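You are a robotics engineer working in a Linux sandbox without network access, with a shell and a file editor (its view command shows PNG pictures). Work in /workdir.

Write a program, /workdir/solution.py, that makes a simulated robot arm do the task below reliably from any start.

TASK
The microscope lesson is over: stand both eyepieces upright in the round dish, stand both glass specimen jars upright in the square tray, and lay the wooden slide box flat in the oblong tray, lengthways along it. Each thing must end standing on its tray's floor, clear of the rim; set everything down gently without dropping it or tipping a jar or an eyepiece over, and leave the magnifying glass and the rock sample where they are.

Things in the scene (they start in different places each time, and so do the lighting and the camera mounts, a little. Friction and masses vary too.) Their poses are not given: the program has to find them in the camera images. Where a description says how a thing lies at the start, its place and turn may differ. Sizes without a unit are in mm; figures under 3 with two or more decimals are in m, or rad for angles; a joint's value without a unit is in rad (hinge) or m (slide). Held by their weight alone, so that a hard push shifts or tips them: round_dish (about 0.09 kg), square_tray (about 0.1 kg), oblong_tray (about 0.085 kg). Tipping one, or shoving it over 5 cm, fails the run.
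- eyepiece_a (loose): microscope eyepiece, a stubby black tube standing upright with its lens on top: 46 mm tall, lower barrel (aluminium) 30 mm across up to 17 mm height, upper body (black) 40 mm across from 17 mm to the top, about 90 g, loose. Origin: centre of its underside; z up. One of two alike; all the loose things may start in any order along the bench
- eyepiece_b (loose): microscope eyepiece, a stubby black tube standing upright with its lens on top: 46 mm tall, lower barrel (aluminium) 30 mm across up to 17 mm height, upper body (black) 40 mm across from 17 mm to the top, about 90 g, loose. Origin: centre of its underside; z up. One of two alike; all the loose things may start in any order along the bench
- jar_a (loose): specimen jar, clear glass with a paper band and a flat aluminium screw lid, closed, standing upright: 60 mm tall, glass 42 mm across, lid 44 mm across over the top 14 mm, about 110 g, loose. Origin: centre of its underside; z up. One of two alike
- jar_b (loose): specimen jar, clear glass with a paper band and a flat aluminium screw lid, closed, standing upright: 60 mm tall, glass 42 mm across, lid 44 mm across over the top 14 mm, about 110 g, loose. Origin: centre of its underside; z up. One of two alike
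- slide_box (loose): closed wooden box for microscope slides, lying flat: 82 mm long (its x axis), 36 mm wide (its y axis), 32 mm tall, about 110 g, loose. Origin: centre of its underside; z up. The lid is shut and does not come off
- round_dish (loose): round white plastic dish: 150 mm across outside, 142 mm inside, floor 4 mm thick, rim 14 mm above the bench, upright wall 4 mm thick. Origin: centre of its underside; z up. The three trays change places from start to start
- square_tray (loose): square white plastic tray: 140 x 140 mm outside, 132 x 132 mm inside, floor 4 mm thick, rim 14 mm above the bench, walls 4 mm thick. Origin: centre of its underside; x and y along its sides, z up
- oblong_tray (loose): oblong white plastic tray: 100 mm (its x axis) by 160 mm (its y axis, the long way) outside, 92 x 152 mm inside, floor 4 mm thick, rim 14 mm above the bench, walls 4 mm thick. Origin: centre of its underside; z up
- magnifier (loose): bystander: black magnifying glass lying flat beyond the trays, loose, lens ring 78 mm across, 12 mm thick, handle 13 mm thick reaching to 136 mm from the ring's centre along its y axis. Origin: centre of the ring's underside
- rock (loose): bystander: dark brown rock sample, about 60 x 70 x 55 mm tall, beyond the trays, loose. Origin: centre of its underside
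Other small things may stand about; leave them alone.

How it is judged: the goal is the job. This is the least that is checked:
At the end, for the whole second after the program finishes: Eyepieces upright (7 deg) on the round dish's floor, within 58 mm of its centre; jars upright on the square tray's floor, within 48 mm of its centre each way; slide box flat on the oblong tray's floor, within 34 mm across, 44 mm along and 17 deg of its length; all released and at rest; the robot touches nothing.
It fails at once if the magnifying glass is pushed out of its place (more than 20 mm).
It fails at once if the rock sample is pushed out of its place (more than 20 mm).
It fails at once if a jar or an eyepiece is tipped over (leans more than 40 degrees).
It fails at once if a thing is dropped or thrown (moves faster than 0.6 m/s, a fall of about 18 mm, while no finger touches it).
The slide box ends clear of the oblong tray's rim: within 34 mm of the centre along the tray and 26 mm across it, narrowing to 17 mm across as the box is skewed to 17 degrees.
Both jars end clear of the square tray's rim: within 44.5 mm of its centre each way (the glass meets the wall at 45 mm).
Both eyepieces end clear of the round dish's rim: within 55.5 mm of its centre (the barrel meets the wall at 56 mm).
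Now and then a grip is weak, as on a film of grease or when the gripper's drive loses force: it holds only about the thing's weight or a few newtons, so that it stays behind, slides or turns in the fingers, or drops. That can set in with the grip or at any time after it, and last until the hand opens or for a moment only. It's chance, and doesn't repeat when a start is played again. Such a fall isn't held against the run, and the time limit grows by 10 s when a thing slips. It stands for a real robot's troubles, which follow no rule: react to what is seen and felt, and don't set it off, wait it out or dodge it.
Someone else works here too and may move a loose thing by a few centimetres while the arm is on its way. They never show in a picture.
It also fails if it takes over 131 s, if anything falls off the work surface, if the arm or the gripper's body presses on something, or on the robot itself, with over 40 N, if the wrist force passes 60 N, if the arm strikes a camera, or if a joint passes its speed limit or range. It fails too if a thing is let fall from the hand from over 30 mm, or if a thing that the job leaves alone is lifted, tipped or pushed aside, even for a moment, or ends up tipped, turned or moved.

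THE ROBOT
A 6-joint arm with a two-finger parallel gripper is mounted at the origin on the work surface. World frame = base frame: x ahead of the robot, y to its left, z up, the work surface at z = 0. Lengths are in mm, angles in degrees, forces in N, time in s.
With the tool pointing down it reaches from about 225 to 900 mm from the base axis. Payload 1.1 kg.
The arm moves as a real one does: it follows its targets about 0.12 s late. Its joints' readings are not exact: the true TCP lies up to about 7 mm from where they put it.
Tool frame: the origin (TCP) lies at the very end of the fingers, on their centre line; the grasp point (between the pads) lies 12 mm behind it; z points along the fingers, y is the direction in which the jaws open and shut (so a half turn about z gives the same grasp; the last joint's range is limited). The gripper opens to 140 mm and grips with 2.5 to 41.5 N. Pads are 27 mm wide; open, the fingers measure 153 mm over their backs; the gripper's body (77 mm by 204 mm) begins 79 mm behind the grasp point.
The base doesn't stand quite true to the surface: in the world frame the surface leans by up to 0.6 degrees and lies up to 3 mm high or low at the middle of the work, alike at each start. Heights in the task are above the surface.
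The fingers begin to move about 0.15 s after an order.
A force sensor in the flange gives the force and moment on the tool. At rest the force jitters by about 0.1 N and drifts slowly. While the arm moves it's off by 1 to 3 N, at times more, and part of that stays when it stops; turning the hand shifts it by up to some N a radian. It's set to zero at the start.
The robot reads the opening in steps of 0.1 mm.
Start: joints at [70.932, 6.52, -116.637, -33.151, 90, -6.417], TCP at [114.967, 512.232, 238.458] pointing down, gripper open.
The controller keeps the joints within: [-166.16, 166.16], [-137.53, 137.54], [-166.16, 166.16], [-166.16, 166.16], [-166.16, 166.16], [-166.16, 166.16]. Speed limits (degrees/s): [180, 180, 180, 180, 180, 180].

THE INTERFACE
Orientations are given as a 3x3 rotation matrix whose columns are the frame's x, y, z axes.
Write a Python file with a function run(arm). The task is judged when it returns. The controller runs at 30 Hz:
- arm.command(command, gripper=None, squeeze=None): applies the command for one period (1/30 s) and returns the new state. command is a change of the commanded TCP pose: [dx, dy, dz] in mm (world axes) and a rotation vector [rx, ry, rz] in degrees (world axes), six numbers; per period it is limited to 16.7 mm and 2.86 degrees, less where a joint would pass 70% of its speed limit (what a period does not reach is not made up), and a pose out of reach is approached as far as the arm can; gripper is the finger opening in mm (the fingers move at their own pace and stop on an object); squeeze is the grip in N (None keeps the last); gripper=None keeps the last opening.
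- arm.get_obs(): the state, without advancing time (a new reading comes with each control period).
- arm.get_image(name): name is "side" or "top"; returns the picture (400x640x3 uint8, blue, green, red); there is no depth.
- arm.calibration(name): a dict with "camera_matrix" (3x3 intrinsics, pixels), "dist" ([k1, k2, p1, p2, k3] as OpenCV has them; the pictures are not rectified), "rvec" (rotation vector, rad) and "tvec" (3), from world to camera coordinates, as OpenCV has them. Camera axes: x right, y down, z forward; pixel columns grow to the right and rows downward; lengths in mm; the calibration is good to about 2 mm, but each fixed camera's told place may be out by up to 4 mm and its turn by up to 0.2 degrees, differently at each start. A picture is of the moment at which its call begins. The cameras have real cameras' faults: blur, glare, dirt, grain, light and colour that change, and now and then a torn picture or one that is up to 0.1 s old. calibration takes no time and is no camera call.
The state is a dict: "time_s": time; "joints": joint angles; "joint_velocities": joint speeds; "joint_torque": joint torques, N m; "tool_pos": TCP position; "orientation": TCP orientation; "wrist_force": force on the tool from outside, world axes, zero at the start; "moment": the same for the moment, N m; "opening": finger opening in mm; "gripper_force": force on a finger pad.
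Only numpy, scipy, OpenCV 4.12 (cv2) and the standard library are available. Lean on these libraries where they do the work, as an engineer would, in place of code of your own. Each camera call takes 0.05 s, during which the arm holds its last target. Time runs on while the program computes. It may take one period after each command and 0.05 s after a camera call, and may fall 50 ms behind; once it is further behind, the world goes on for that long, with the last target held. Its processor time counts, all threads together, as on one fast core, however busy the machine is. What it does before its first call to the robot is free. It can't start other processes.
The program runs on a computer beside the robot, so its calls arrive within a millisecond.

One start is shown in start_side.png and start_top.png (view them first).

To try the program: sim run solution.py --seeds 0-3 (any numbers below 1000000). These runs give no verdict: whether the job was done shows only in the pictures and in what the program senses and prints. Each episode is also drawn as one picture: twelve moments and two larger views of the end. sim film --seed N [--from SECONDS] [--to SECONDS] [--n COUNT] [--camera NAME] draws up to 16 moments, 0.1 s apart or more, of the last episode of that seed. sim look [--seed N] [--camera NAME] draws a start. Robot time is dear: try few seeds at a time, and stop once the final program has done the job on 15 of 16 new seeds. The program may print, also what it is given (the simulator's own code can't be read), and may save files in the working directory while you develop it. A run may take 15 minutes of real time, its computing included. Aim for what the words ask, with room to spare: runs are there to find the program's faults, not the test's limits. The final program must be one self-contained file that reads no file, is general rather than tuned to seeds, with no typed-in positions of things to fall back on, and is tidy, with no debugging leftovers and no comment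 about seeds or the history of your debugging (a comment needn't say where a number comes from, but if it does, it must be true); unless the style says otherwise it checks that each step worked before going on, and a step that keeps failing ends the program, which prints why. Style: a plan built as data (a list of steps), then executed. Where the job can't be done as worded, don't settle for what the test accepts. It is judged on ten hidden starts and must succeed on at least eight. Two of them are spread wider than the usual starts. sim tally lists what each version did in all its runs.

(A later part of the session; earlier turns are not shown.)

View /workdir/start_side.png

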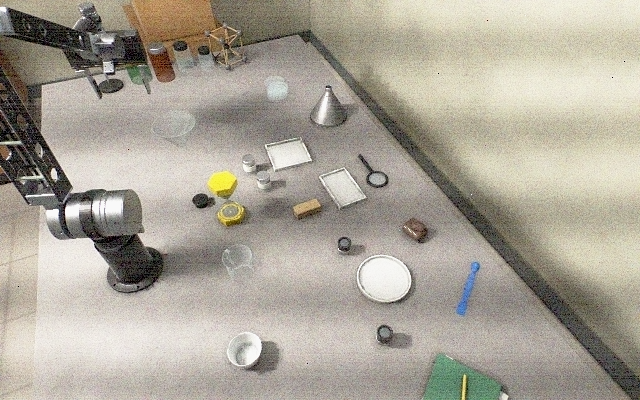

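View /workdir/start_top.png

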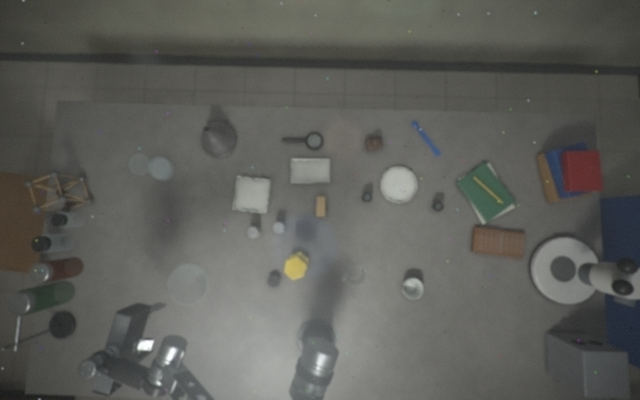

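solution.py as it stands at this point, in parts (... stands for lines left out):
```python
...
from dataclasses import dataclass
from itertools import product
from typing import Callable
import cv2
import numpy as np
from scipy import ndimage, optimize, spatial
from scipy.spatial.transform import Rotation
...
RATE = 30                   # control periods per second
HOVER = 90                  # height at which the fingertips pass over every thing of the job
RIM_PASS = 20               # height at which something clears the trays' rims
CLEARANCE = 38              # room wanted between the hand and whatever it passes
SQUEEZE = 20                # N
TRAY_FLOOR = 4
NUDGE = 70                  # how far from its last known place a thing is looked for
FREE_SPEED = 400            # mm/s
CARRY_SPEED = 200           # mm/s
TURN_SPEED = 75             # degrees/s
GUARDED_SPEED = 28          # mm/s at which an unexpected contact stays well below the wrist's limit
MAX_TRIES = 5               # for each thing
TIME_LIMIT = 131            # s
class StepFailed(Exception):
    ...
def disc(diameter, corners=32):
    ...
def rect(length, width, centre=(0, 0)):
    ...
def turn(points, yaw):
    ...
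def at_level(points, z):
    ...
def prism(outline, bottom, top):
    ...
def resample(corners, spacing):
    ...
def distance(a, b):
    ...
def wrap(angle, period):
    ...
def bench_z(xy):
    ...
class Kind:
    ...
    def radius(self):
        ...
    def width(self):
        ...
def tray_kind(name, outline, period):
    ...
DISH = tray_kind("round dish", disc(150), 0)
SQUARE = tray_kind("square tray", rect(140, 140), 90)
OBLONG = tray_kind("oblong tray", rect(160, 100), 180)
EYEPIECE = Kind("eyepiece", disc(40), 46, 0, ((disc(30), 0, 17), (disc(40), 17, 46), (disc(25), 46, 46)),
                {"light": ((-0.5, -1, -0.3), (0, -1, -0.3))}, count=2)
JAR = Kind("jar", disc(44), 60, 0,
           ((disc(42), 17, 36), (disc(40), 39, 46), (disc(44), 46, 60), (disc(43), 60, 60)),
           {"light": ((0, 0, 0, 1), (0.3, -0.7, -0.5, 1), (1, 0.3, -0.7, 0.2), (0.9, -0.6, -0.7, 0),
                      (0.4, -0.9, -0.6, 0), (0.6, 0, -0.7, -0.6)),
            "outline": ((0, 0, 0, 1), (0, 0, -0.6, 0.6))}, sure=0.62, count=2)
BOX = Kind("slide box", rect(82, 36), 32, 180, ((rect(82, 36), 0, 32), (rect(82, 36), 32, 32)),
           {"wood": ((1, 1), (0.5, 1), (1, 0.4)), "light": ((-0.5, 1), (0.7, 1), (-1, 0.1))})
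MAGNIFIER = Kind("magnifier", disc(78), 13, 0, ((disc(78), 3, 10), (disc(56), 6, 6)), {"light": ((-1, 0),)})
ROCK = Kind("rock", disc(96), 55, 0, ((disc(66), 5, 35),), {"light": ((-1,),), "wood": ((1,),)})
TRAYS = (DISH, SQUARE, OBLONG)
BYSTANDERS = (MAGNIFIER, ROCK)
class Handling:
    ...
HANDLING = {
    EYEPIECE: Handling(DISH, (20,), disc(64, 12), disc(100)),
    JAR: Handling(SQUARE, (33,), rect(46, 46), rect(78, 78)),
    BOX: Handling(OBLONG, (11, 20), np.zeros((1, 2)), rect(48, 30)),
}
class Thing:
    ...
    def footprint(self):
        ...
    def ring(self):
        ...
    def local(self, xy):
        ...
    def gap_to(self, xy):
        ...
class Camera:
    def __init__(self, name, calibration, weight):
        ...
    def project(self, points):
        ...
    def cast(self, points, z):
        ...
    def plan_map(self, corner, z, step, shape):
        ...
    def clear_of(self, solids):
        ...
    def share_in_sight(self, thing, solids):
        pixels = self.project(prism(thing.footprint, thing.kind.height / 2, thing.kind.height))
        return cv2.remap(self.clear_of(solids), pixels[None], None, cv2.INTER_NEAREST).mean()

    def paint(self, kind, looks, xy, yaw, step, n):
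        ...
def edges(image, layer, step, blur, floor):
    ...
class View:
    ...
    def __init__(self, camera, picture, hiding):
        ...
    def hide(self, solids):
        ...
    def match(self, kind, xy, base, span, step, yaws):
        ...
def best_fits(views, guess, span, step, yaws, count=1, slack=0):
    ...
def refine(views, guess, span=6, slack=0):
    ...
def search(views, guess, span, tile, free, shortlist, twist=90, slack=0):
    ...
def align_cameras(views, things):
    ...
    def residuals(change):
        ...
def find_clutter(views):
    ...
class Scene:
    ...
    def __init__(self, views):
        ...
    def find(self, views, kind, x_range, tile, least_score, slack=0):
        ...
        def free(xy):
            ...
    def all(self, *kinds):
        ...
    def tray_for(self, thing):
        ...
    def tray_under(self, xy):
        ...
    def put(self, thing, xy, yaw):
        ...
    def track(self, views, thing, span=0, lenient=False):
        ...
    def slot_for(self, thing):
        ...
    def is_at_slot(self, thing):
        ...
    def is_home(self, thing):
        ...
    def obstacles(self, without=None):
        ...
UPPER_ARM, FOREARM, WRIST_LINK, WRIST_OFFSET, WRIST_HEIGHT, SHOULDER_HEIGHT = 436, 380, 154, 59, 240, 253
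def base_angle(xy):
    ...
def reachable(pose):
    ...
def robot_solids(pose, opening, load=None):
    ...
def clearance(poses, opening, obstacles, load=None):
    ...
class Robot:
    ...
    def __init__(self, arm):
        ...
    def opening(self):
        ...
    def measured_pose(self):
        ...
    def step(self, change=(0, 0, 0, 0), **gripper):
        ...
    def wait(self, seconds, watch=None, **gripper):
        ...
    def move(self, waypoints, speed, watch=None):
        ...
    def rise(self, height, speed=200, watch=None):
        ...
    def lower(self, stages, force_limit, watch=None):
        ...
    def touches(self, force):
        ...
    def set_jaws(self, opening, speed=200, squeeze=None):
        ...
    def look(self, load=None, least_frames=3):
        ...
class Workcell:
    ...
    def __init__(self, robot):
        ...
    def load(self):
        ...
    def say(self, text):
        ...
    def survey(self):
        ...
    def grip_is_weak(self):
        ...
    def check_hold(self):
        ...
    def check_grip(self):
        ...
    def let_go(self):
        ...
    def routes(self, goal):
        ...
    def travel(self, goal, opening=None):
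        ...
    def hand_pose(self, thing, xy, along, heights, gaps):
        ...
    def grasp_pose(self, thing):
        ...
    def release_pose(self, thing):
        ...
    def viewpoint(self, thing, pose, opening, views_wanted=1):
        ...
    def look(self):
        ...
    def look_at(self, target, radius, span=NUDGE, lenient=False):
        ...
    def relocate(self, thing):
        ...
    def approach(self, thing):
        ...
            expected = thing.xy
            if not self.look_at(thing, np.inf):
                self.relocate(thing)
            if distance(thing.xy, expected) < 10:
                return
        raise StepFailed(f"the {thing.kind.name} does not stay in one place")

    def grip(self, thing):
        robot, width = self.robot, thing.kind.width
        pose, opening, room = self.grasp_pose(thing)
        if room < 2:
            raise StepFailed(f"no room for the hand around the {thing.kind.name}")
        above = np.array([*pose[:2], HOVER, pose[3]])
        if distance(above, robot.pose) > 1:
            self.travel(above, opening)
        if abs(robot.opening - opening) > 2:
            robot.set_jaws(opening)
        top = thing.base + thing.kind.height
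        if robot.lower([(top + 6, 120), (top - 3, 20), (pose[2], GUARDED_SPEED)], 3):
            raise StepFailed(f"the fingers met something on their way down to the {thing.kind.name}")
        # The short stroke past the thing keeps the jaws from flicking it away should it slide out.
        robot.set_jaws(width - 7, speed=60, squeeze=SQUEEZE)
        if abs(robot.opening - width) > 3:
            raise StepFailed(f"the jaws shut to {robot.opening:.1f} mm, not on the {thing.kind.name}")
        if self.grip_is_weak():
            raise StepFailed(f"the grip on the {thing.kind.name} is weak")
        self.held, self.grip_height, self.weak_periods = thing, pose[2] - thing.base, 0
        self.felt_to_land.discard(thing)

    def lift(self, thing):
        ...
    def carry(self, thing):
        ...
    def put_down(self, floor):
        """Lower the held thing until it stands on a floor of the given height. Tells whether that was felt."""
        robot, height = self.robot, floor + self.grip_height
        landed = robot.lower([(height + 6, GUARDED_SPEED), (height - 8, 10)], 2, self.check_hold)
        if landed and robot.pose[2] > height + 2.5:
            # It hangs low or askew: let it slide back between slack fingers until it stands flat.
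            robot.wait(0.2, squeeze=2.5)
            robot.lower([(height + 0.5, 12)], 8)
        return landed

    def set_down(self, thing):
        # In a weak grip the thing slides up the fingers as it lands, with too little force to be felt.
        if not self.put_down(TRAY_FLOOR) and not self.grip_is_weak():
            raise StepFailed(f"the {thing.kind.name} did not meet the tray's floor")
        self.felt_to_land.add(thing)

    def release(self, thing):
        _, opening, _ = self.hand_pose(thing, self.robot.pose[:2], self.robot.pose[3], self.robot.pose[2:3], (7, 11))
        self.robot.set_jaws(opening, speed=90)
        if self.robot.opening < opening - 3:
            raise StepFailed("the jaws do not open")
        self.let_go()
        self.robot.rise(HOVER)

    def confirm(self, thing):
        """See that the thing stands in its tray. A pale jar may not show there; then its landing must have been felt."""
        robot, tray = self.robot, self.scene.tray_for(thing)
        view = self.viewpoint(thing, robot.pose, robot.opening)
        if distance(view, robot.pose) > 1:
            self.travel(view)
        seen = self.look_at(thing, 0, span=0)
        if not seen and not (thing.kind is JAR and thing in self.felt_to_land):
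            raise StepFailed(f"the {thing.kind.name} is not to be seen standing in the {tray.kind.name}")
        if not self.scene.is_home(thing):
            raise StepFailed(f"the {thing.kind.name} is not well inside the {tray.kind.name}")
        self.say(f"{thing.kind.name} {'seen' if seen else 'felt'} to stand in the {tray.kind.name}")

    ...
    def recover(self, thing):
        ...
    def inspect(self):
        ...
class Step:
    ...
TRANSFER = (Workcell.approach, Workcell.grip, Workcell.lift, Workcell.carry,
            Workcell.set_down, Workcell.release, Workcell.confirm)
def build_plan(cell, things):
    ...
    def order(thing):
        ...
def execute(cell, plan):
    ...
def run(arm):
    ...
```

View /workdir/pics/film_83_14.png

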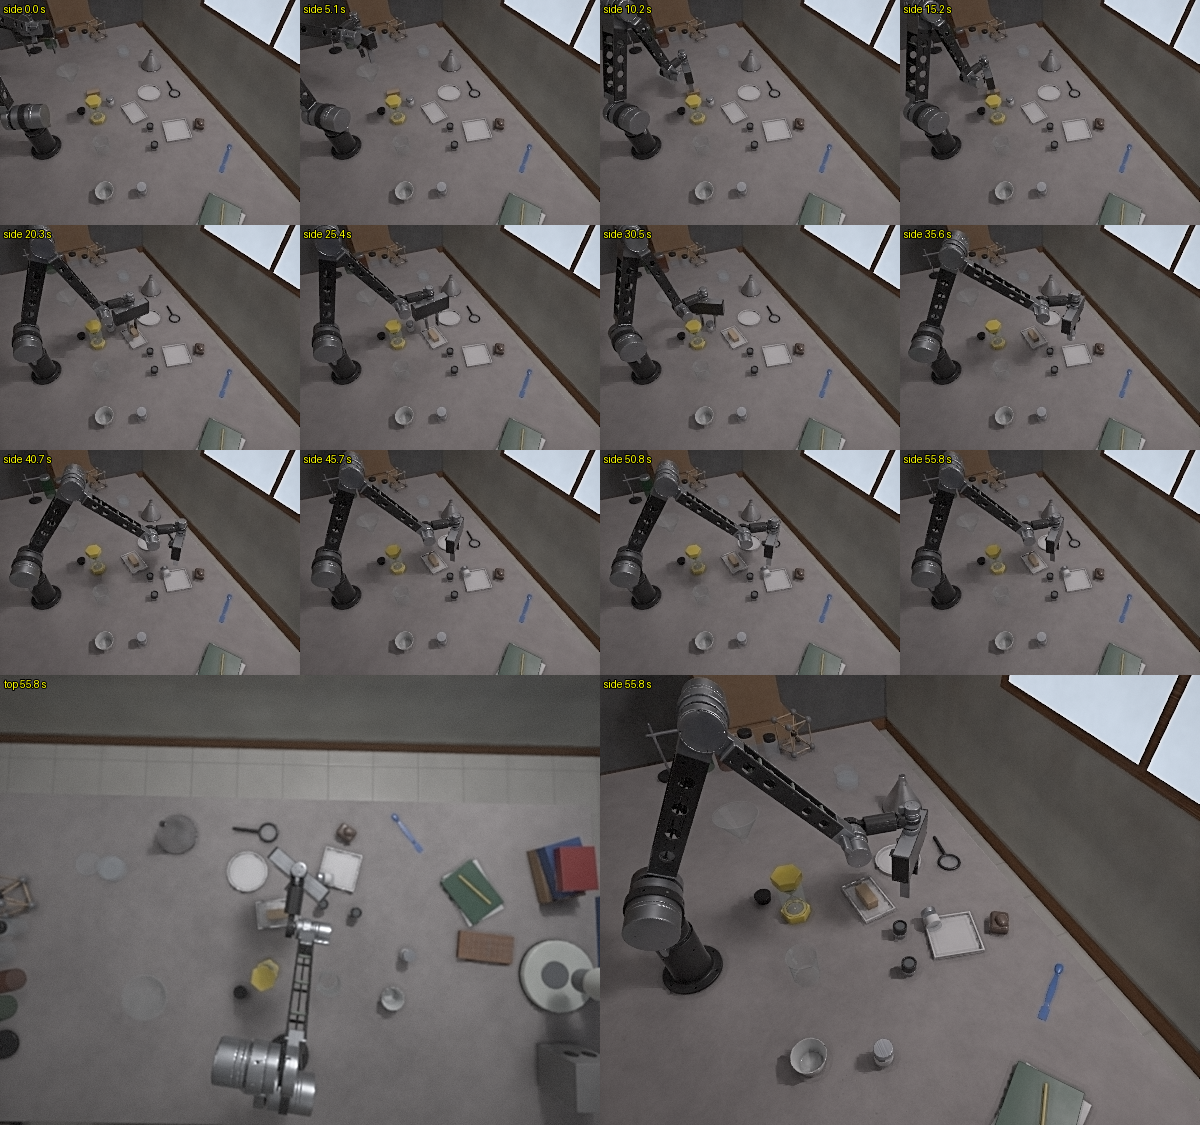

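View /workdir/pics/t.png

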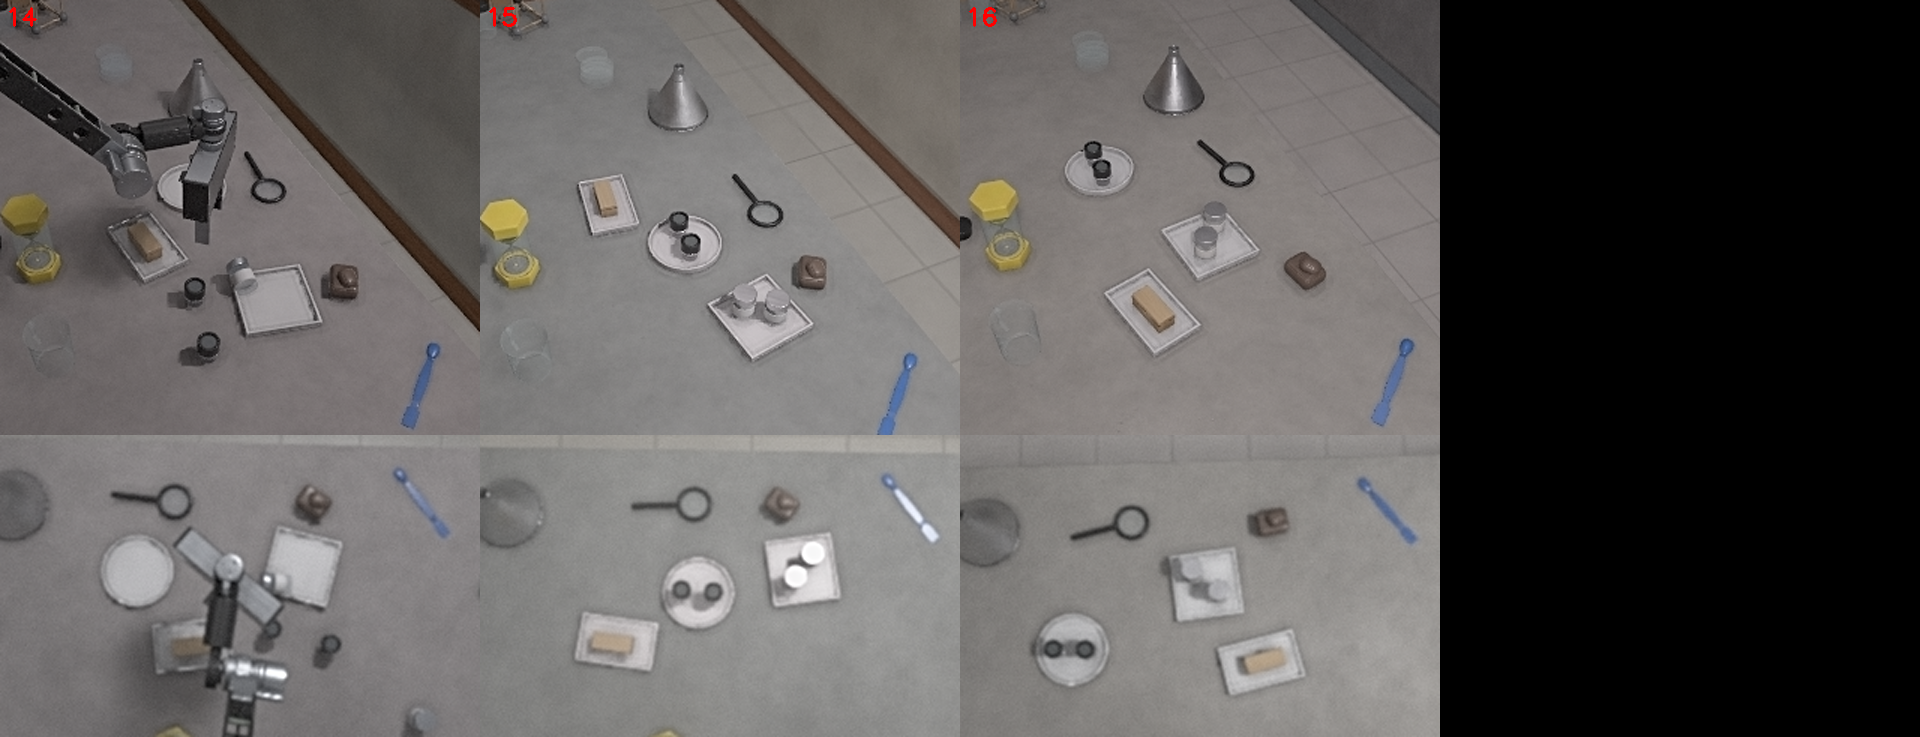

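```bash
cd /workdir; awk 'length>120{print FILENAME": "FNR": "length}' solution.py; python3 -m pyflakes solution.py 2>&1 | head; sed -n '1,35p;325,800p' solution.py
```

```text
solution.py: 888: 121
"""Tidy the microscope bench: eyepieces into the dish, jars into the square tray, slide box into the oblong tray.

Things are found by matching painted models of them against the edges in both cameras' pictures.
The job is then laid out as a list of steps, each of which checks its own result.
Lengths are in mm and angles in degrees. A hand pose is [x, y, height of the TCP above the bench, yaw],
where yaw is the direction of the tool's x axis, square to the jaws' travel.
"""
from dataclasses import dataclass
from itertools import product
from typing import Callable

import cv2
import numpy as np
from scipy import ndimage, optimize, spatial
from scipy.spatial.transform import Rotation

cv2.setNumThreads(1)

RATE = 30                   # control periods per second
HOVER = 90                  # height at which the fingertips pass over every thing of the job
RIM_PASS = 20               # height at which something clears the trays' rims
CLEARANCE = 38              # room wanted between the hand and whatever it passes
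SQUEEZE = 20                # N
TRAY_FLOOR = 4
NUDGE = 70                  # how far from its last known place a thing is looked for
FREE_SPEED = 400            # mm/s
CARRY_SPEED = 200           # mm/s
TURN_SPEED = 75             # degrees/s
GUARDED_SPEED = 28          # mm/s at which an unexpected contact stays well below the wrist's limit
MAX_TRIES = 5               # for each thing
TIME_LIMIT = 131            # s


class StepFailed(Exception):
    """A step's check did not pass; the message says why."""
    change = optimize.least_squares(residuals, np.zeros(12), loss="soft_l1", f_scale=1.5).x
    for camera, (shift, tilt) in zip(cameras, change.reshape(2, 2, 3)):
        camera.centre = camera.centre + shift
        camera.rotation = camera.rotation @ Rotation.from_rotvec(tilt, degrees=True).as_matrix().T


def find_clutter(views):
    """Tall coloured objects, each as the cloud of points in the air that look coloured from both cameras."""
    corner, step, shape, levels = np.array([150, -560]), 8, (90, 141), np.arange(90, 231, 10)
    filled = np.ones((len(levels), *shape), bool)
    for view in views:
        colour = cv2.blur(view.layers["colour"], (3, 3))
        plans = np.array([cv2.remap(colour, view.camera.plan_map(corner, z, step, shape), None, cv2.INTER_LINEAR)
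                          for z in levels])
        filled &= plans > np.clip(0.35 * plans.max(), 0.08, 0.2)
    labels, count = ndimage.label(ndimage.binary_opening(filled, np.ones((1, 4, 4))))
    clouds = []
    for label in range(1, count + 1):
        # Two views make an object taper off above its real top, so cut it where it has clearly narrowed.
        areas = (labels == label).sum((1, 2))
        top = np.flatnonzero(areas >= 0.6 * areas.max())[-1]
        cells = np.argwhere(labels[:top + 1] == label)
        clouds.append(np.column_stack([corner + step * cells[:, 1:], levels[cells[:, 0]]]))
    return clouds


class Scene:
    """What is known about the bench."""

    def __init__(self, views):
        self.things = []
        self.clutter = find_clutter(views)
        for view in views:
            view.hide(self.clutter)
        for kind in TRAYS:
            self.find(views, kind, (250, 850), (600, 1200), 0.45, slack=6)
        align_cameras(views, self.things)
        self.things = [refine(views, tray, 16) for tray in self.things]
        self.find(views, BOX, (250, 730), (480, 400), 0.5)
        self.find(views, MAGNIFIER, (600, 960), (360, 1200), 0.5)
        self.find(views, ROCK, (600, 960), (360, 600), 0.38)
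        self.find(views, EYEPIECE, (250, 730), (240, 150), 0.45)
        self.find(views, JAR, (250, 730), (240, 150), 0.38)
        self.near_edge = min(thing.xy[0] for thing in self.things) - 20

    def find(self, views, kind, x_range, tile, least_score, slack=0):
        """Add the things of a kind, looked for right across the bench."""
        def free(xy):
            return (all(t.gap_to(xy) > (15 if t.kind in TRAYS else 35) for t in self.things)
                    and all(distance(cloud[:, :2], xy).min() > 15 for cloud in self.clutter))

        centre, span = np.array([np.mean(x_range), 0]), (np.ptp(x_range) / 2, 600)
        for fit in search(views, Thing(kind, centre), span, tile, free, 3 * kind.count, slack=slack):
            if fit.score >= least_score and free(fit.xy) and len(self.all(kind)) < kind.count:
                self.things.append(fit)
        if len(self.all(kind)) < kind.count and kind not in BYSTANDERS:
            raise StepFailed(f"only {len(self.all(kind))} of {kind.count} {kind.name} found")

    def all(self, *kinds):
        return [t for t in self.things if t.kind in kinds]

    def tray_for(self, thing):
        return self.all(HANDLING[thing.kind].tray)[0]

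    def tray_under(self, xy):
        return next((tray for tray in self.all(*TRAYS) if tray.gap_to(xy) < 0), None)

    def put(self, thing, xy, yaw):
        """Note a new pose. A tray takes along what stands in it."""
        if thing.kind in TRAYS:
            for inside in self.all(*HANDLING):
                if self.tray_under(inside.xy) is thing:
                    inside.xy = inside.xy + xy - thing.xy
        else:
            thing.base = TRAY_FLOOR if self.tray_under(xy) else 0
        thing.xy, thing.yaw = np.array(xy), yaw

    def track(self, views, thing, span=0, lenient=False):
        """Follow a thing that may have been moved, and tell whether it was seen.

        Given a span, its surroundings are searched even if it seems to have stayed.
        Lenient takes the best fit there even if it is not clearly the best.
        """
        if max(view.camera.share_in_sight(thing, view.hiding) for view in views) < 0.5:
            return False
        sure = thing.kind.sure
        fit = refine(views, thing, 9)
        if span or fit.score < sure or distance(fit.xy, thing.xy) > 7:
            rivals = [t for t in self.things if t is not thing and (t.kind in TRAYS) == (thing.kind in TRAYS)]
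            reach = np.full(2, span or NUDGE)
            others = search(views, thing, reach, 2 * reach, lambda xy: all(t.gap_to(xy) > 12 for t in rivals),
                            shortlist=2, twist=30 if thing.kind in TRAYS else 90)
            if others and others[0].score > fit.score:
                other = others[0]
                clearly = other.score > max(sure, fit.score + 0.15)
                if not (clearly or lenient or distance(other.xy, fit.xy) < 12):
                    return False
                fit = other
        if fit.score < 0.6 * sure:
            return False
        skew = wrap(fit.yaw - thing.yaw, thing.kind.period or 360)
        if lenient or distance(fit.xy, thing.xy) > 5 or abs(skew) > 5:
            self.put(thing, fit.xy, fit.yaw)
        return True

    def slot_for(self, thing):
        """The place in a thing's tray that leaves most room for its twin."""
        tray = self.tray_for(thing)
        slots = turn(HANDLING[thing.kind].slots, tray.yaw) + tray.xy
        return max(slots, key=lambda xy: sum(distance(xy, t.xy) for t in self.all(thing.kind) if t is not thing))

    def is_at_slot(self, thing):
        return distance(thing.xy, self.slot_for(thing)) < 10

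    def is_home(self, thing):
        tray = self.tray_for(thing)
        allowed = np.float32(HANDLING[thing.kind].allowed)
        inside = cv2.pointPolygonTest(allowed, tuple(map(float, tray.local(thing.xy))), False) > 0
        return inside and (not thing.kind.period or abs(wrap(thing.yaw - tray.yaw, 180)) < 10)

    def obstacles(self, without=None):
        """Points [x, y, top] that cover everything standing on the bench."""
        points = [at_level(np.unique(cloud[:, :2], axis=0), cloud[:, 2].max()) for cloud in self.clutter]
        for thing in self.things:
            if thing is not without:
                ring = thing.ring
                if thing.kind not in TRAYS:
                    ring = np.vstack([ring, (ring[::3] + thing.xy) / 2, thing.xy])
                points.append(at_level(ring, thing.base + thing.kind.height))
        return np.vstack(points)


# ----------------------------------------------------------- the robot's shape

UPPER_ARM, FOREARM, WRIST_LINK, WRIST_OFFSET, WRIST_HEIGHT, SHOULDER_HEIGHT = 436, 380, 154, 59, 240, 253


def base_angle(xy):
    """The first joint's angle with the tool pointing down at xy."""
    return np.degrees(np.arctan2(xy[1], xy[0]) - np.arcsin(WRIST_OFFSET / np.hypot(*xy[:2])))


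def reachable(pose):
    return 240 < np.hypot(*pose[:2]) < 885 and abs(pose[3] - base_angle(pose)) < 140


def robot_solids(pose, opening, load=None):
    """Convex solids that cover the robot, and what it carries, for telling what the cameras cannot see."""
    xy, z, yaw = pose[:2], pose[2], pose[3]
    hand = [(rect(28, 9, (0, side * (opening / 2 + 4))), 0, 95) for side in (-1, 1)]
    hand += [(rect(44, 204), 95, 188), (rect(44, 34, (-42, 0)), 100, 140), (disc(50, 8), 188, 280)]
    if load:
        below = HANDLING[load].grip_heights[0]
        hand.append((load.outline, -below, load.height - below))
    solids = [prism(turn(outline, yaw) + xy, z + bottom, z + top) for outline, bottom, top in hand]

    heading = base_angle(xy)
    reach = turn(xy, -heading)[0]
    shoulder, wrist = np.array([0, SHOULDER_HEIGHT]), np.array([reach - WRIST_LINK, z + WRIST_HEIGHT])
    span = distance(wrist, shoulder)
    bend = np.degrees(np.arccos((UPPER_ARM ** 2 + span ** 2 - FOREARM ** 2) / (2 * UPPER_ARM * span)))
    elbow = shoulder + turn((wrist - shoulder) * UPPER_ARM / span, bend)
    links = [(shoulder, elbow, 50, -110, 110), (elbow, wrist, 38, -35, 35), (wrist, wrist, 32, -52, 85),
             (wrist, wrist + [WRIST_LINK, 0], 25, 34, 84)]
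    for start, end, radius, right, left in links:
        profile = np.vstack([disc(2 * radius, 8) + start, disc(2 * radius, 8) + end])
        along, up, across = prism(profile, right, left).T
        solids.append(np.column_stack([turn(np.column_stack([along, across]), heading), up]))
    return solids


def clearance(poses, opening, obstacles, load=None):
    """For each pose, the least level distance from the hand and its load to an obstacle high enough to meet."""
    poses = np.atleast_2d(poses)
    # Each part: centre along the tool's x, half sizes along its x and y, rounding, underside above the TCP.
    parts = [(0, 14, opening / 2 + 8, 0, 0), (0, 39, 102, 0, 91), (-42, 24, 18, 0, 91)]
    if load:
        # A load that has slid to the fingertips hangs its whole height below them.
        parts.append((0, *load.outline.max(0), 0, -load.height) if load.period else
                     (0, 0, 0, load.radius, -load.height))
    tops = 1.1 * obstacles[:, 2] + 4
    near = tops > poses[:, 2].min() + min(part[-1] for part in parts)
    dx, dy = (obstacles[near, :2] - poses[:, None, :2]).transpose(2, 0, 1)
    cos, sin = np.cos(np.radians(poses[:, 3:])), np.sin(np.radians(poses[:, 3:]))
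    along, across = dx * cos + dy * sin, np.abs(dy * cos - dx * sin)
    room = np.full(len(poses), 100.0)
    for centre, half_along, half_across, rounding, underside in parts:
        a, b = np.abs(along - centre) - half_along, across - half_across
        gap = np.hypot(np.maximum(a, 0), np.maximum(b, 0)) + np.minimum(np.maximum(a, b), 0) - rounding
        room = np.minimum(room, gap.min(1, where=tops[near] > poses[:, 2:3] + underside, initial=100))
    return room


# -------------------------------------------------------------------- motion

class Robot:
    """The arm, its gripper and its cameras. Keeps track of the commanded pose."""

    def __init__(self, arm):
        self.arm = arm
        self.cameras = [Camera("side", arm.calibration("side"), 1.2), Camera("top", arm.calibration("top"), 0.8)]
        self.state = arm.get_obs()
        self.pose = self.measured_pose()
        self.home = self.pose.copy()

    @property
    def opening(self):
        return self.state["opening"]

    def measured_pose(self):
        x, y, z = self.state["tool_pos"]
        axis, heading = self.state["orientation"][:, 0], self.state["joints"][0]
        yaw = heading + wrap(np.degrees(np.arctan2(axis[1], axis[0])) - heading, 360)
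        return np.array([x, y, z - bench_z((x, y)), yaw])

    def step(self, change=(0, 0, 0, 0), **gripper):
        target = self.pose + change
        rise = change[2] + bench_z(target) - bench_z(self.pose)
        self.state = self.arm.command([change[0], change[1], rise, 0, 0, change[3]], **gripper)
        self.pose = target

    def wait(self, seconds, watch=None, **gripper):
        """Hold still. Returns the mean upward force on the hand."""
        forces = []
        for _ in range(round(seconds * RATE)):
            self.step(**gripper)
            forces.append(self.state["wrist_force"][2])
            if watch:
                watch()
        return np.mean(forces)

    def move(self, waypoints, speed, watch=None):
        """Pass smoothly through the waypoints and come to rest at the last."""
        for _ in range(2):
            changes = []
            for leg in np.diff([self.pose, *waypoints], axis=0):
                seconds = max(np.hypot(*leg[:2]) / speed, abs(leg[2]) / min(speed, 250), abs(leg[3]) / TURN_SPEED)
                periods = int(np.ceil(seconds * RATE - 1e-6))
                changes += [leg / max(periods, 1)] * periods
            window = np.hanning(14 if speed > 100 else 7)[1:-1]
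            if changes:
                for change in np.transpose([np.convolve(c, window / window.sum()) for c in np.transpose(changes)]):
                    self.step(change)
                    if watch:
                        watch()
            self.wait(0.23, watch)
            if distance(self.measured_pose(), self.pose) < 2.5:
                return
            self.wait(0.3, watch)
            self.pose, waypoints = self.measured_pose(), waypoints[-1:]
        raise StepFailed(f"the arm does not reach {np.round(waypoints[-1])}")

    def rise(self, height, speed=200, watch=None):
        self.move([[*self.pose[:2], max(height, self.pose[2]), self.pose[3]]], speed, watch)

    def lower(self, stages, force_limit, watch=None):
        """Go down through the (height, speed) stages. On meeting resistance stop there and return True."""
        rest, speed = self.wait(0.13, watch), 0.0
        for _ in range(15 * RATE):
            ahead = [(height, limit) for height, limit in stages if self.pose[2] > height + 1e-6]
            if not ahead:
                break
            limits = [limit for _, limit in ahead] + [0]
            braking = [np.sqrt(after ** 2 + 500 * (self.pose[2] - height))
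                       for (height, _), after in zip(ahead, limits[1:])]
            speed = min(speed + 15, limits[0], *braking)
            self.step((0, 0, -min(speed / RATE, self.pose[2] - stages[-1][0]), 0))
            if watch:
                watch()
            if self.touches(rest + force_limit + speed / 20):
                return True
        for _ in range(5):
            self.step()
            if self.touches(rest + force_limit):
                return True
        return False

    def touches(self, force):
        """If the hand is pushed up with more than this force, ease off to the height where it happened."""
        if self.state["wrist_force"][2] <= force:
            return False
        overshoot = self.measured_pose()[2] - self.pose[2]
        self.step((0, 0, overshoot + 1.0, 0))
        self.step((0, 0, -0.9, 0))
        self.wait(0.2)
        return True

    def set_jaws(self, opening, speed=200, squeeze=None):
        """Run the jaws to an opening, or until they stop on something."""
        periods = int(abs(opening - self.opening) / speed * RATE) + 1
        for target in np.linspace(self.opening, opening, periods + 1)[1:]:
            self.step(gripper=target, squeeze=squeeze)
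        self.wait(0.2)
        for _ in range(RATE):
            before = self.opening
            self.step()
            if abs(self.opening - before) < 0.25:
                break

    def look(self, load=None, least_frames=3):
        """A view from each camera, averaged over as many frames as its grain calls for."""
        hiding = robot_solids(self.pose, self.opening, load)
        views = []
        for camera in self.cameras:
            frames = [self.arm.get_image(camera.name) for _ in range(least_frames)]
            grain = cv2.absdiff(frames[-1], frames[-2]).mean()
            frames += [self.arm.get_image(camera.name) for _ in range(min(int(grain / 2), 7))]
            middle = np.sum(frames, 0, dtype=np.float32) - np.max(frames, 0) - np.min(frames, 0)
            views.append(View(camera, middle / (len(frames) - 2), hiding))
        return views


# --------------------------------------------------------------------- steps

class Workcell:
    """The steps of the job. Each raises StepFailed unless it has worked."""

    def __init__(self, robot):
        self.robot = robot
        self.scene = self.survey()
        self.held = None
        self.grip_height = 0.0
        self.weak_periods = 0
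        self.felt_to_land = set()

    @property
    def load(self):
        return self.held.kind if self.held else None

    def say(self, text):
        print(f"{self.robot.state['time_s']:6.1f} s  {text}")

    def survey(self):
        for tries_left in (2, 1, 0):
            try:
                return Scene(self.robot.look(least_frames=6))
            except StepFailed as why:
                if not tries_left:
                    raise
                self.say(f"looking again: {why}")

    # What the fingers feel.

    def grip_is_weak(self):
        return self.robot.state["gripper_force"] < 0.85 * SQUEEZE

    def check_hold(self):
        if self.held and self.robot.opening < self.load.width - 3.5:
            name = self.load.name
            self.let_go()
            raise StepFailed(f"the {name} slipped from the fingers")

    def check_grip(self):
        """As check_hold, but also give up a grip that stays weak, once there is free ground to put the thing on."""
        self.check_hold()
        self.weak_periods = self.weak_periods + 1 if self.held and self.grip_is_weak() else 0
        if self.weak_periods > 4:
            x, y, _, yaw = self.robot.pose
            pose = np.array([x, y, self.grip_height, yaw])
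            if clearance(pose, self.load.width + 20, self.scene.obstacles(self.held), self.load)[0] > 8:
                raise StepFailed(f"the grip on the {self.load.name} has gone weak")

    def let_go(self):
        thing, self.held = self.held, None
        x, y, _, yaw = self.robot.measured_pose()
        self.scene.put(thing, np.array([x, y]), yaw if thing.kind.period else 0)

    # Choosing poses and routes.

    def routes(self, goal):
        """(effort, waypoints) of the ways to a pose: at several heights, straight or with a swerve."""
        start = self.robot.pose
        known_ground = spatial.Delaunay([t.xy for t in self.scene.all(*HANDLING, *TRAYS)], qhull_options="QJ")
        sideways = turn(goal[:2] - start[:2], 90) / max(distance(goal[:2], start[:2]), 1)
        lowest = max(start[2], goal[2])
        for level in {max(lowest, height) for height in (0, 100, 140, 220, 270)}:
            for share, swerve in [(0.5, 0), *product((0.2, 0.5, 0.8), (-130, -80, -40, 40, 80, 130))]:
                via = start + share * (goal - start) + [*(swerve * sideways), 0, 0]
                if swerve == 0 or level > 200 or known_ground.find_simplex(via[:2]) >= 0:
                    route = np.array([start, start, via, goal, goal])
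                    route[1:4, 2] = level
                    length = distance(route[1:, :3], route[:-1, :3]).sum()
                    yield length + (6 * (level - lowest) if self.held else 0), route

    def travel(self, goal, opening=None):
        """Go to a pose by the route that best trades length and height against room to spare."""
        robot = self.robot
        obstacles = self.scene.obstacles(self.held)
        rims = spatial.KDTree(np.vstack([tray.ring for tray in self.scene.all(*TRAYS)]))
        best_cost, best = np.inf, None
        for cost, route in sorted(self.routes(goal), key=lambda item: item[0]):
            if cost < best_cost:
                poses = resample(route, 12)
                room = clearance(poses, max(robot.opening, opening or 0), obstacles, self.load)
                cost += np.square(np.maximum(CLEARANCE - room, 0)).sum() / 2
                cost += np.maximum(260 - distance(poses[:, :2], 0), 0).sum()    # keep off the base
                if self.held:
                    cost += 15 * (rims.query(poses[:, :2])[0] < 20).sum()     # a thing that fell here would tip
                if cost < best_cost:
                    best_cost, best = cost, route
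        if opening:
            robot.step(gripper=opening)
        if not self.held:
            robot.move(best[1:], FREE_SPEED)
            return
        for leg in (best[1:2], best[2:4], best[4:]):
            if distance(leg[-1], robot.pose) > 1:
                robot.move(leg, CARRY_SPEED, self.check_grip)

    def hand_pose(self, thing, xy, along, heights, gaps):
        """(pose, opening, room) with most room for the open hand around a thing at xy lying along a direction."""
        yaws = along + np.array([-360, -180, 0, 180, 360]) if thing.kind.period else np.arange(-180, 180, 10)
        poses = np.array([pose for z, yaw in product(heights, yaws) if reachable(pose := [*xy, z, yaw])], float)
        if not len(poses):
            raise StepFailed(f"{np.round(xy)} is out of reach")
        obstacles = self.scene.obstacles(thing)
        # Glassware is hard to see, so the hand's long body had better stay over the ground that the job covers.
        overhang = np.maximum(self.scene.near_edge - xy[0] + 102 * np.abs(np.sin(np.radians(poses[:, 3]))), 0)
        effort = (0.03 * np.abs(poses[:, 3] - self.robot.pose[3]) + 0.01 * np.abs(poses[:, 3] - base_angle(xy))
                  + 0.1 * overhang + 2.5 * (poses[:, 2] - heights[0]))
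        options = []
        for gap in gaps:
            opening = thing.kind.width + 2 * gap
            room = clearance(poses, opening, obstacles)
            merit = np.minimum(room, gap) + 0.5 * np.minimum(room, CLEARANCE) - 50 * (room < 6) - effort
            options.append((merit.max(), poses[merit.argmax()], opening, room[merit.argmax()]))
        return max(options, key=lambda option: option[0])[1:]

    def grasp_pose(self, thing):
        heights = thing.base + np.array(HANDLING[thing.kind].grip_heights)
        return self.hand_pose(thing, thing.xy, thing.yaw, heights, (10, 14, 18, 22))

    def release_pose(self, thing):
        xy, along = self.scene.slot_for(thing), self.scene.tray_for(thing).yaw
        return self.hand_pose(thing, xy, along, [TRAY_FLOOR + self.grip_height], (7, 11))

    def viewpoint(self, thing, pose, opening, views_wanted=1):
        """The pose nearest to the given one from which the robot leaves a thing in sight of the cameras."""
        cameras = [camera for camera in self.robot.cameras
                   if camera.share_in_sight(thing, self.scene.clutter) > 0.6][:views_wanted]
        shifts = [np.zeros(2), *(s for size in (40, 80, 130, 200, 280) for s in disc(2 * size, 8))]
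        poses = [pose + [*shift, rise, 0] for shift in shifts for rise in (0, 50, 120)]
        obstacles = self.scene.obstacles()
        far_edge = max(tray.xy[0] for tray in self.scene.all(*TRAYS))
        for option in sorted(filter(reachable, poses), key=lambda p: distance(p, pose)):
            over_known_ground = option[2] > 200 or self.scene.near_edge < option[0] <= max(pose[0], far_edge)
            if over_known_ground and clearance(option, opening, obstacles)[0] > 10:
                solids = robot_solids(option, opening)
                if all(c.share_in_sight(thing, solids) > 0.85 * c.share_in_sight(thing, []) for c in cameras):
                    return option
        return self.robot.home

    # Looking.

    def look(self):
        views = self.robot.look(self.load)
        for view in views:
            view.hide(self.scene.clutter)
        return views

    def look_at(self, target, radius, span=NUDGE, lenient=False):
        """Update the poses of a target and of what stands within a radius of it. Tells whether it was seen."""
        views = self.look()
        target_seen = False
        for thing in self.scene.all(*TRAYS) + self.scene.all(*HANDLING):
            before = thing.xy
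            if thing is target:
                target_seen = self.scene.track(views, thing, span, lenient)
            elif thing is not self.held and thing.gap_to(target.xy) < radius:
                self.scene.track(views, thing)
            if distance(thing.xy, before) > 10:
                self.say(f"the {thing.kind.name} has moved by {np.round(thing.xy - before)}")
        return target_seen

    def relocate(self, thing):
        """Stand back so that both cameras can see a thing, and find it again."""
```

```bash
cd /workdir; python3 - <<'E'
s=open('solution.py').read()
def rep(a,b):
    global s
    assert s.count(a)==1,(s.count(a),a)
    s=s.replace(a,b)
rep("prism(thing.footprint, thing.kind.height / 2","prism(thing.ring, thing.kind.height / 2")
rep("for view in views) < 0.5:","for view in views) < (0.35 if thing.kind in TRAYS else 0.5):")
rep('''"""See that the thing stands in its tray. A pale jar may not show there; then its landing must have been felt."""''',
'''"""See that the thing stands in its tray. A jar may not show there; then its landing must have been felt."""''')
rep("        if self.weak_periods > 4:\n","        if self.weak_periods > 4 and not self.scene.tray_under(self.robot.pose[:2]):\n")
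rep("once there is free ground to put the thing on","once there is free bench to put the thing on")
rep("        self.felt_to_land.add(thing)\n","")
rep('''            robot.lower([(height + 0.5, 12)], 8)
''','''            robot.lower([(height + 0.5, 12)], 8)
        if landed:
            self.felt_to_land.add(self.held)
''')
rep("    def survey(self):\n",'''    def survey(self):
        """Find everything from the start pose, where the arm hides none of it."""
''')
rep("    def grip(self, thing):\n",'''    def grip(self, thing):
        """Lower the open hand around the thing, feeling for contact, and close the jaws slowly."""
''')
rep("    def set_down(self, thing):\n",'''    def set_down(self, thing):
        """Stand the thing on its tray's floor."""
''')
rep("    def release(self, thing):\n",'''    def release(self, thing):
        """Open the jaws as far as there is room for, and rise clear."""
''')
open('solution.py','w').write(s)
E
awk 'length>120{print FNR": "length}' solution.py; sed -n '800,1000p' solution.py; time sim run solution.py --seeds 1000-1007
```

```text
408: 122
    def relocate(self, thing):
        """Stand back so that both cameras can see a thing, and find it again."""
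        pose = np.array([*self.robot.pose[:2], HOVER, self.robot.pose[3]])
        surroundings = Thing(DISH, thing.xy)
        self.travel(self.viewpoint(surroundings, pose, self.robot.opening, views_wanted=2))
        if not self.look_at(thing, 130, span=90, lenient=True):
            raise StepFailed(f"the {thing.kind.name} is not to be seen standing near {np.round(thing.xy)}")

    # The steps of a transfer.

    def approach(self, thing):
        """Bring the open hand over a thing, checking at the last moment that it is still there."""
        for _ in range(4):
            pose, opening, _ = self.grasp_pose(thing)
            pose[2] = HOVER
            self.travel(self.viewpoint(thing, pose, opening), opening)
            expected = thing.xy
            if not self.look_at(thing, np.inf):
                self.relocate(thing)
            if distance(thing.xy, expected) < 10:
                return
        raise StepFailed(f"the {thing.kind.name} does not stay in one place")

    def grip(self, thing):
        """Lower the open hand around the thing, feeling for contact, and close the jaws slowly."""
        robot, width = self.robot, thing.kind.width
        pose, opening, room = self.grasp_pose(thing)
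        if room < 2:
            raise StepFailed(f"no room for the hand around the {thing.kind.name}")
        above = np.array([*pose[:2], HOVER, pose[3]])
        if distance(above, robot.pose) > 1:
            self.travel(above, opening)
        if abs(robot.opening - opening) > 2:
            robot.set_jaws(opening)
        top = thing.base + thing.kind.height
        if robot.lower([(top + 6, 120), (top - 3, 20), (pose[2], GUARDED_SPEED)], 3):
            raise StepFailed(f"the fingers met something on their way down to the {thing.kind.name}")
        # The short stroke past the thing keeps the jaws from flicking it away should it slide out.
        robot.set_jaws(width - 7, speed=60, squeeze=SQUEEZE)
        if abs(robot.opening - width) > 3:
            raise StepFailed(f"the jaws shut to {robot.opening:.1f} mm, not on the {thing.kind.name}")
        if self.grip_is_weak():
            raise StepFailed(f"the grip on the {thing.kind.name} is weak")
        self.held, self.grip_height, self.weak_periods = thing, pose[2] - thing.base, 0
        self.felt_to_land.discard(thing)

    def lift(self, thing):
        """Lift just so far that the thing clears the rims, even if it has slid down to the fingertips."""
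        self.robot.rise(thing.kind.height + RIM_PASS, 80, self.check_grip)

    def carry(self, thing):
        """Bring the thing over its slot, checking on arrival that the tray is still there."""
        tray = self.scene.tray_for(thing)
        for _ in range(3):
            pose, _, room = self.release_pose(thing)
            if room < 2:
                raise StepFailed(f"no room for the hand in the {tray.kind.name}")
            pose[2] = thing.kind.height + RIM_PASS
            self.travel(pose)
            if not self.look_at(tray, 60):
                raise StepFailed(f"the {tray.kind.name} is not to be seen")
            if distance(self.scene.slot_for(thing), pose[:2]) < 7:
                return
        raise StepFailed(f"the {tray.kind.name} does not stay in one place")

    def put_down(self, floor):
        """Lower the held thing until it stands on a floor of the given height. Tells whether that was felt."""
        robot, height = self.robot, floor + self.grip_height
        landed = robot.lower([(height + 6, GUARDED_SPEED), (height - 8, 10)], 2, self.check_hold)
        if landed and robot.pose[2] > height + 2.5:
            # It hangs low or askew: let it slide back between slack fingers until it stands flat.
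            robot.wait(0.2, squeeze=2.5)
            robot.lower([(height + 0.5, 12)], 8)
        if landed:
            self.felt_to_land.add(self.held)
        return landed

    def set_down(self, thing):
        """Stand the thing on its tray's floor."""
        # In a weak grip the thing slides up the fingers as it lands, with too little force to be felt.
        if not self.put_down(TRAY_FLOOR) and not self.grip_is_weak():
            raise StepFailed(f"the {thing.kind.name} did not meet the tray's floor")

    def release(self, thing):
        """Open the jaws as far as there is room for, and rise clear."""
        _, opening, _ = self.hand_pose(thing, self.robot.pose[:2], self.robot.pose[3], self.robot.pose[2:3], (7, 11))
        self.robot.set_jaws(opening, speed=90)
        if self.robot.opening < opening - 3:
            raise StepFailed("the jaws do not open")
        self.let_go()
        self.robot.rise(HOVER)

    def confirm(self, thing):
        """See that the thing stands in its tray. A jar may not show there; then its landing must have been felt."""
        robot, tray = self.robot, self.scene.tray_for(thing)
        view = self.viewpoint(thing, robot.pose, robot.opening)
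        if distance(view, robot.pose) > 1:
            self.travel(view)
        seen = self.look_at(thing, 0, span=0)
        if not seen and not (thing.kind is JAR and thing in self.felt_to_land):
            raise StepFailed(f"the {thing.kind.name} is not to be seen standing in the {tray.kind.name}")
        if not self.scene.is_home(thing):
            raise StepFailed(f"the {thing.kind.name} is not well inside the {tray.kind.name}")
        self.say(f"{thing.kind.name} {'seen' if seen else 'felt'} to stand in the {tray.kind.name}")

    # Between transfers.

    def recover(self, thing):
        """After a failed step: put down whatever is held and raise the empty hand clear of everything."""
        robot = self.robot
        try:
            robot.wait(0.2, self.check_hold)
            if self.held:
                self.put_down(TRAY_FLOOR if self.scene.tray_under(robot.pose[:2]) else 0)
                self.let_go()
        except StepFailed as why:
            self.say(str(why))
        if robot.opening < thing.kind.width + 14:
            robot.set_jaws(thing.kind.width + 20, speed=90)
        robot.rise(HOVER)

    def inspect(self):
        """Withdraw and look at the whole bench, if there is time. Returns the things that are out of place."""
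        if self.robot.state["time_s"] < TIME_LIMIT - 8:
            self.travel(self.robot.home)
            views = self.look()
            for tray in self.scene.all(*TRAYS):
                self.scene.track(views, tray)
            for thing in self.scene.all(*HANDLING):
                tray = self.scene.tray_for(thing)
                if self.scene.track(views, thing):
                    offset = np.round(tray.local(refine(views, thing).xy))
                    self.say(f"{thing.kind.name} is {offset} mm from the centre of the {tray.kind.name}")
                else:
                    self.say(f"{thing.kind.name} does not show clearly in the last pictures")
        return [thing for thing in self.scene.all(*HANDLING) if not self.scene.is_home(thing)]


# ------------------------------------------------------------------ the plan

@dataclass(frozen=True)
class Step:
    action: Callable
    thing: Thing


TRANSFER = (Workcell.approach, Workcell.grip, Workcell.lift, Workcell.carry,
            Workcell.set_down, Workcell.release, Workcell.confirm)


def build_plan(cell, things):
    """A transfer for each thing, along the bench from where the arm starts; hemmed-in things come last."""
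    def order(thing):
        pose, _, room = cell.grasp_pose(thing)
        return room < 10 or pose[2] > thing.base + HANDLING[thing.kind].grip_heights[0], -thing.xy[1]

    return [Step(action, thing) for thing in sorted(things, key=order) for action in TRANSFER]


def execute(cell, plan):
    """Run the steps in order. After a failed one, recover and take up that thing's transfer again."""
    failures = dict.fromkeys((step.thing for step in plan), 0)
    index = 0
    while index < len(plan):
        step, thing = plan[index], plan[index].thing
        try:
            step.action(cell, thing)
            index += 1
        except StepFailed as why:
            cell.say(f"{step.action.__name__} failed: {why}")
            cell.recover(thing)
            failures[thing] += 1
            if failures[thing] >= MAX_TRIES:
                raise StepFailed(f"{MAX_TRIES} tries at the {thing.kind.name} failed; the last: {why}")
            arrived = step.action in (Workcell.carry, Workcell.set_down) and cell.scene.is_at_slot(thing)
            index = plan.index(Step(Workcell.confirm if arrived else Workcell.approach, thing))


def run(arm):
    try:
        cell = Workcell(Robot(arm))
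        astray = cell.scene.all(*HANDLING)
        for _ in range(3):
            execute(cell, build_plan(cell, astray))
            astray = cell.inspect()
            if not astray:
                cell.say("done")
                return
        raise StepFailed("still out of place: " + ", ".join(thing.kind.name for thing in astray))
    except StepFailed as why:
        print(f"stopped: {why}")
seed 1000: ran (123.87 s, 11.92 s of it while the program computed)
  peaks (forces smoothed over 0.04 s; joint_speed as a share of its limit): {'wrist_N': 4.76, 'joint_speed': 0.3}; upsets: ['eyepiece_a was moved 30 mm at 37.1 s']
  printed:
      20.9 s  jar seen to stand in the square tray
      35.4 s  jar felt to stand in the square tray
      37.6 s  the eyepiece has moved by [-10.  28.]
      37.6 s  the jar has moved by [-28. -44.]
      49.5 s  eyepiece seen to stand in the round dish
      64.5 s  eyepiece seen to stand in the round dish
      80.9 s  slide box seen to stand in the oblong tray
      85.2 s  slide box is [-0.  1.] mm from the centre of the oblong tray
      85.2 s  eyepiece is [-20. -28.] mm from the centre of the round dish
      85.2 s  eyepiece is [12. 29.] mm from the centre of the round dish
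      85.2 s  jar is [-55. -65.] mm from the centre of the square tray
      85.2 s  jar is [24. 25.] mm from the centre of the square tray
      93.7 s  grip failed: the jaws shut to 37.1 mm, not on the jar
     100.6 s  grip failed: the jaws shut to 37.1 mm, not on the jar
     107.4 s  grip failed: the jaws shut to 37.1 mm, not on the jar
     114.1 s  grip failed: the jaws shut to 37.1 mm, not on the jar
     120.9 s  grip failed: the jaws shut to 37.1 mm, not on the jar
    stopped: 5 tries at the jar failed; the last: the jaws shut to 37.1 mm, not on the jar
seed 1001: ran (85.17 s, 7.87 s of it while the program computed)
  peaks (forces smoothed over 0.04 s; joint_speed as a share of its limit): {'wrist_N': 4.88, 'joint_speed': 0.62}; upsets: ['eyepiece_a was moved 31 mm at 42.4 s']
  printed:
      20.6 s  slide box seen to stand in the oblong tray
      33.4 s  jar seen to stand in the square tray
      48.6 s  eyepiece seen to stand in the round dish
      50.3 s  the eyepiece has moved by [17. 26.]
      65.6 s  jar seen to stand in the square tray
      78.8 s  eyepiece seen to stand in the round dish
      82.6 s  slide box is [6. 0.] mm from the centre of the oblong tray
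      82.6 s  eyepiece is [-17. -26.] mm from the centre of the round dish
      82.6 s  eyepiece is [18. 31.] mm from the centre of the round dish
      82.6 s  jar is [22. 24.] mm from the centre of the square tray
      82.6 s  jar is [-27. -25.] mm from the centre of the square tray
      82.6 s  done
seed 1002: ran (88.19 s, 8.06 s of it while the program computed)
  peaks (forces smoothed over 0.04 s; joint_speed as a share of its limit): {'wrist_N': 5.22, 'joint_speed': 0.41}
  printed:
      18.1 s  jar felt to stand in the square tray
      36.2 s  slide box seen to stand in the oblong tray
      49.4 s  eyepiece seen to stand in the round dish
      64.5 s  eyepiece seen to stand in the round dish
      81.8 s  jar seen to stand in the square tray
      85.4 s  slide box is [-3. -0.] mm from the centre of the oblong tray
      85.4 s  eyepiece is [-17. -31.] mm from the centre of the round dish
      85.4 s  eyepiece is [16. 26.] mm from the centre of the round dish
      85.4 s  jar is [ 25. -28.] mm from the centre of the square tray
      85.4 s  jar is [-24.  24.] mm from the centre of the square tray
      85.4 s  done
seed 1003: ran (89.15 s, 7.47 s of it while the program computed)
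  peaks (forces smoothed over 0.04 s; joint_speed as a share of its limit): {'wrist_N': 3.62, 'joint_speed': 0.5}; upsets: ['eyepiece_a was moved 34 mm at 15.3 s']
  printed:
      22.7 s  jar seen to stand in the square tray
      25.7 s  the eyepiece has moved by [-15.  30.]
      38.6 s  slide box seen to stand in the oblong tray
      52.8 s  jar seen to stand in the square tray
      67.5 s  eyepiece seen to stand in the round dish
      83.7 s  eyepiece seen to stand in the round dish
      86.9 s  slide box is [-0.  0.] mm from the centre of the oblong tray
      86.9 s  eyepiece is [-18. -26.] mm from the centre of the round dish
      86.9 s  eyepiece is [15. 29.] mm from the centre of the round dish
      86.9 s  jar is [ 24. -16.] mm from the centre of the square tray
      86.9 s  jar is [-19.  26.] mm from the centre of the square tray
      86.9 s  done
seed 1004: ran (85.37 s, 7.22 s of it while the program computed)
  peaks (forces smoothed over 0.04 s; joint_speed as a share of its limit): {'wrist_N': 3.14, 'joint_speed': 0.51}; upsets: ['eyepiece_a was moved 32 mm at 13.1 s']
  printed:
      21.0 s  eyepiece seen to stand in the round dish
      23.9 s  the eyepiece has moved by [-30.  -9.]
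      35.1 s  jar seen to stand in the square tray
      48.0 s  jar seen to stand in the square tray
      62.2 s  eyepiece seen to stand in the round dish
      78.6 s  slide box seen to stand in the oblong tray
      82.8 s  slide box is [-0.  3.] mm from the centre of the oblong tray
      82.8 s  eyepiece is [  1. -25.] mm from the centre of the round dish
      82.8 s  eyepiece is [-1. 34.] mm from the centre of the round dish
      82.8 s  jar is [19. 22.] mm from the centre of the square tray
      82.8 s  jar is [-24. -25.] mm from the centre of the square tray
      82.8 s  done
seed 1005: ran (79.76 s, 8.66 s of it while the program computed)
  peaks (forces smoothed over 0.04 s; joint_speed as a share of its limit): {'wrist_N': 3.22, 'joint_speed': 0.37}
  printed:
      19.1 s  jar seen to stand in the square tray
      32.3 s  eyepiece seen to stand in the round dish
      45.3 s  jar seen to stand in the square tray
      60.3 s  slide box seen to stand in the oblong tray
      73.9 s  eyepiece seen to stand in the round dish
      77.6 s  slide box is [6. 5.] mm from the centre of the oblong tray
      77.6 s  eyepiece is [-20. -29.] mm from the centre of the round dish
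      77.6 s  eyepiece is [16. 33.] mm from the centre of the round dish
      77.6 s  jar is [18. 24.] mm from the centre of the square tray
      77.6 s  jar is [-28. -23.] mm from the centre of the square tray
      77.6 s  done
seed 1006: ran (92.6 s, 7.55 s of it while the program computed)
  peaks (forces smoothed over 0.04 s; joint_speed as a share of its limit): {'wrist_N': 5.88, 'joint_speed': 0.57}; upsets: ['eyepiece_a was moved 27 mm at 6.1 s']
  printed:
       6.7 s  the eyepiece has moved by [26. -5.]
      19.4 s  jar seen to stand in the square tray
      34.4 s  eyepiece seen to stand in the round dish
      51.1 s  jar felt to stand in the square tray
      69.7 s  eyepiece seen to stand in the round dish
      85.0 s  slide box seen to stand in the oblong tray
      89.7 s  slide box is [-0.  1.] mm from the centre of the oblong tray
      89.7 s  eyepiece is [-31. -15.] mm from the centre of the round dish
      89.7 s  eyepiece is [26. 17.] mm from the centre of the round dish
      89.7 s  jar is [20. 25.] mm from the centre of the square tray
      89.7 s  jar does not show clearly in the last pictures
      89.7 s  done
seed 1007: ran (84.77 s, 7.23 s of it while the program computed)
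  peaks (forces smoothed over 0.04 s; joint_speed as a share of its limit): {'wrist_N': 3.06, 'joint_speed': 0.41}; upsets: ['eyepiece_a was moved 19 mm at 4.8 s']
  printed:
       6.2 s  the eyepiece has moved by [ 8. 17.]
      20.7 s  eyepiece seen to stand in the round dish
      34.4 s  slide box seen to stand in the oblong tray
      49.1 s  eyepiece seen to stand in the round dish
      63.8 s  jar seen to stand in the square tray
      78.3 s  jar seen to stand in the square tray
      82.3 s  slide box is [ 0. -6.] mm from the centre of the oblong tray
      82.3 s  eyepiece is [ 28. -10.] mm from the centre of the round dish
      82.3 s  eyepiece is [-33.  17.] mm from the centre of the round dish
      82.3 s  jar is [ 25. -20.] mm from the centre of the square tray
      82.3 s  jar is [-24.  25.] mm from the centre of the square tray
      82.3 s  done
seed 1000 drawn, picture: /workdir/pics/film_91_1000.png
seed 1001 drawn, picture: /workdir/pics/film_91_1001.png
seed 1002 drawn, picture: /workdir/pics/film_91_1002.png
seed 1003 drawn, picture: /workdir/pics/film_91_1003.png
seed 1004 drawn, picture: /workdir/pics/film_91_1004.png
seed 1005 drawn, picture: /workdir/pics/film_91_1005.png
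seed 1006 drawn, picture: /workdir/pics/film_91_1006.png
seed 1007 drawn, picture: /workdir/pics/film_91_1007.png
8 run

real	7m24.855s
user	0m0.038s
sys	0m0.008s
```

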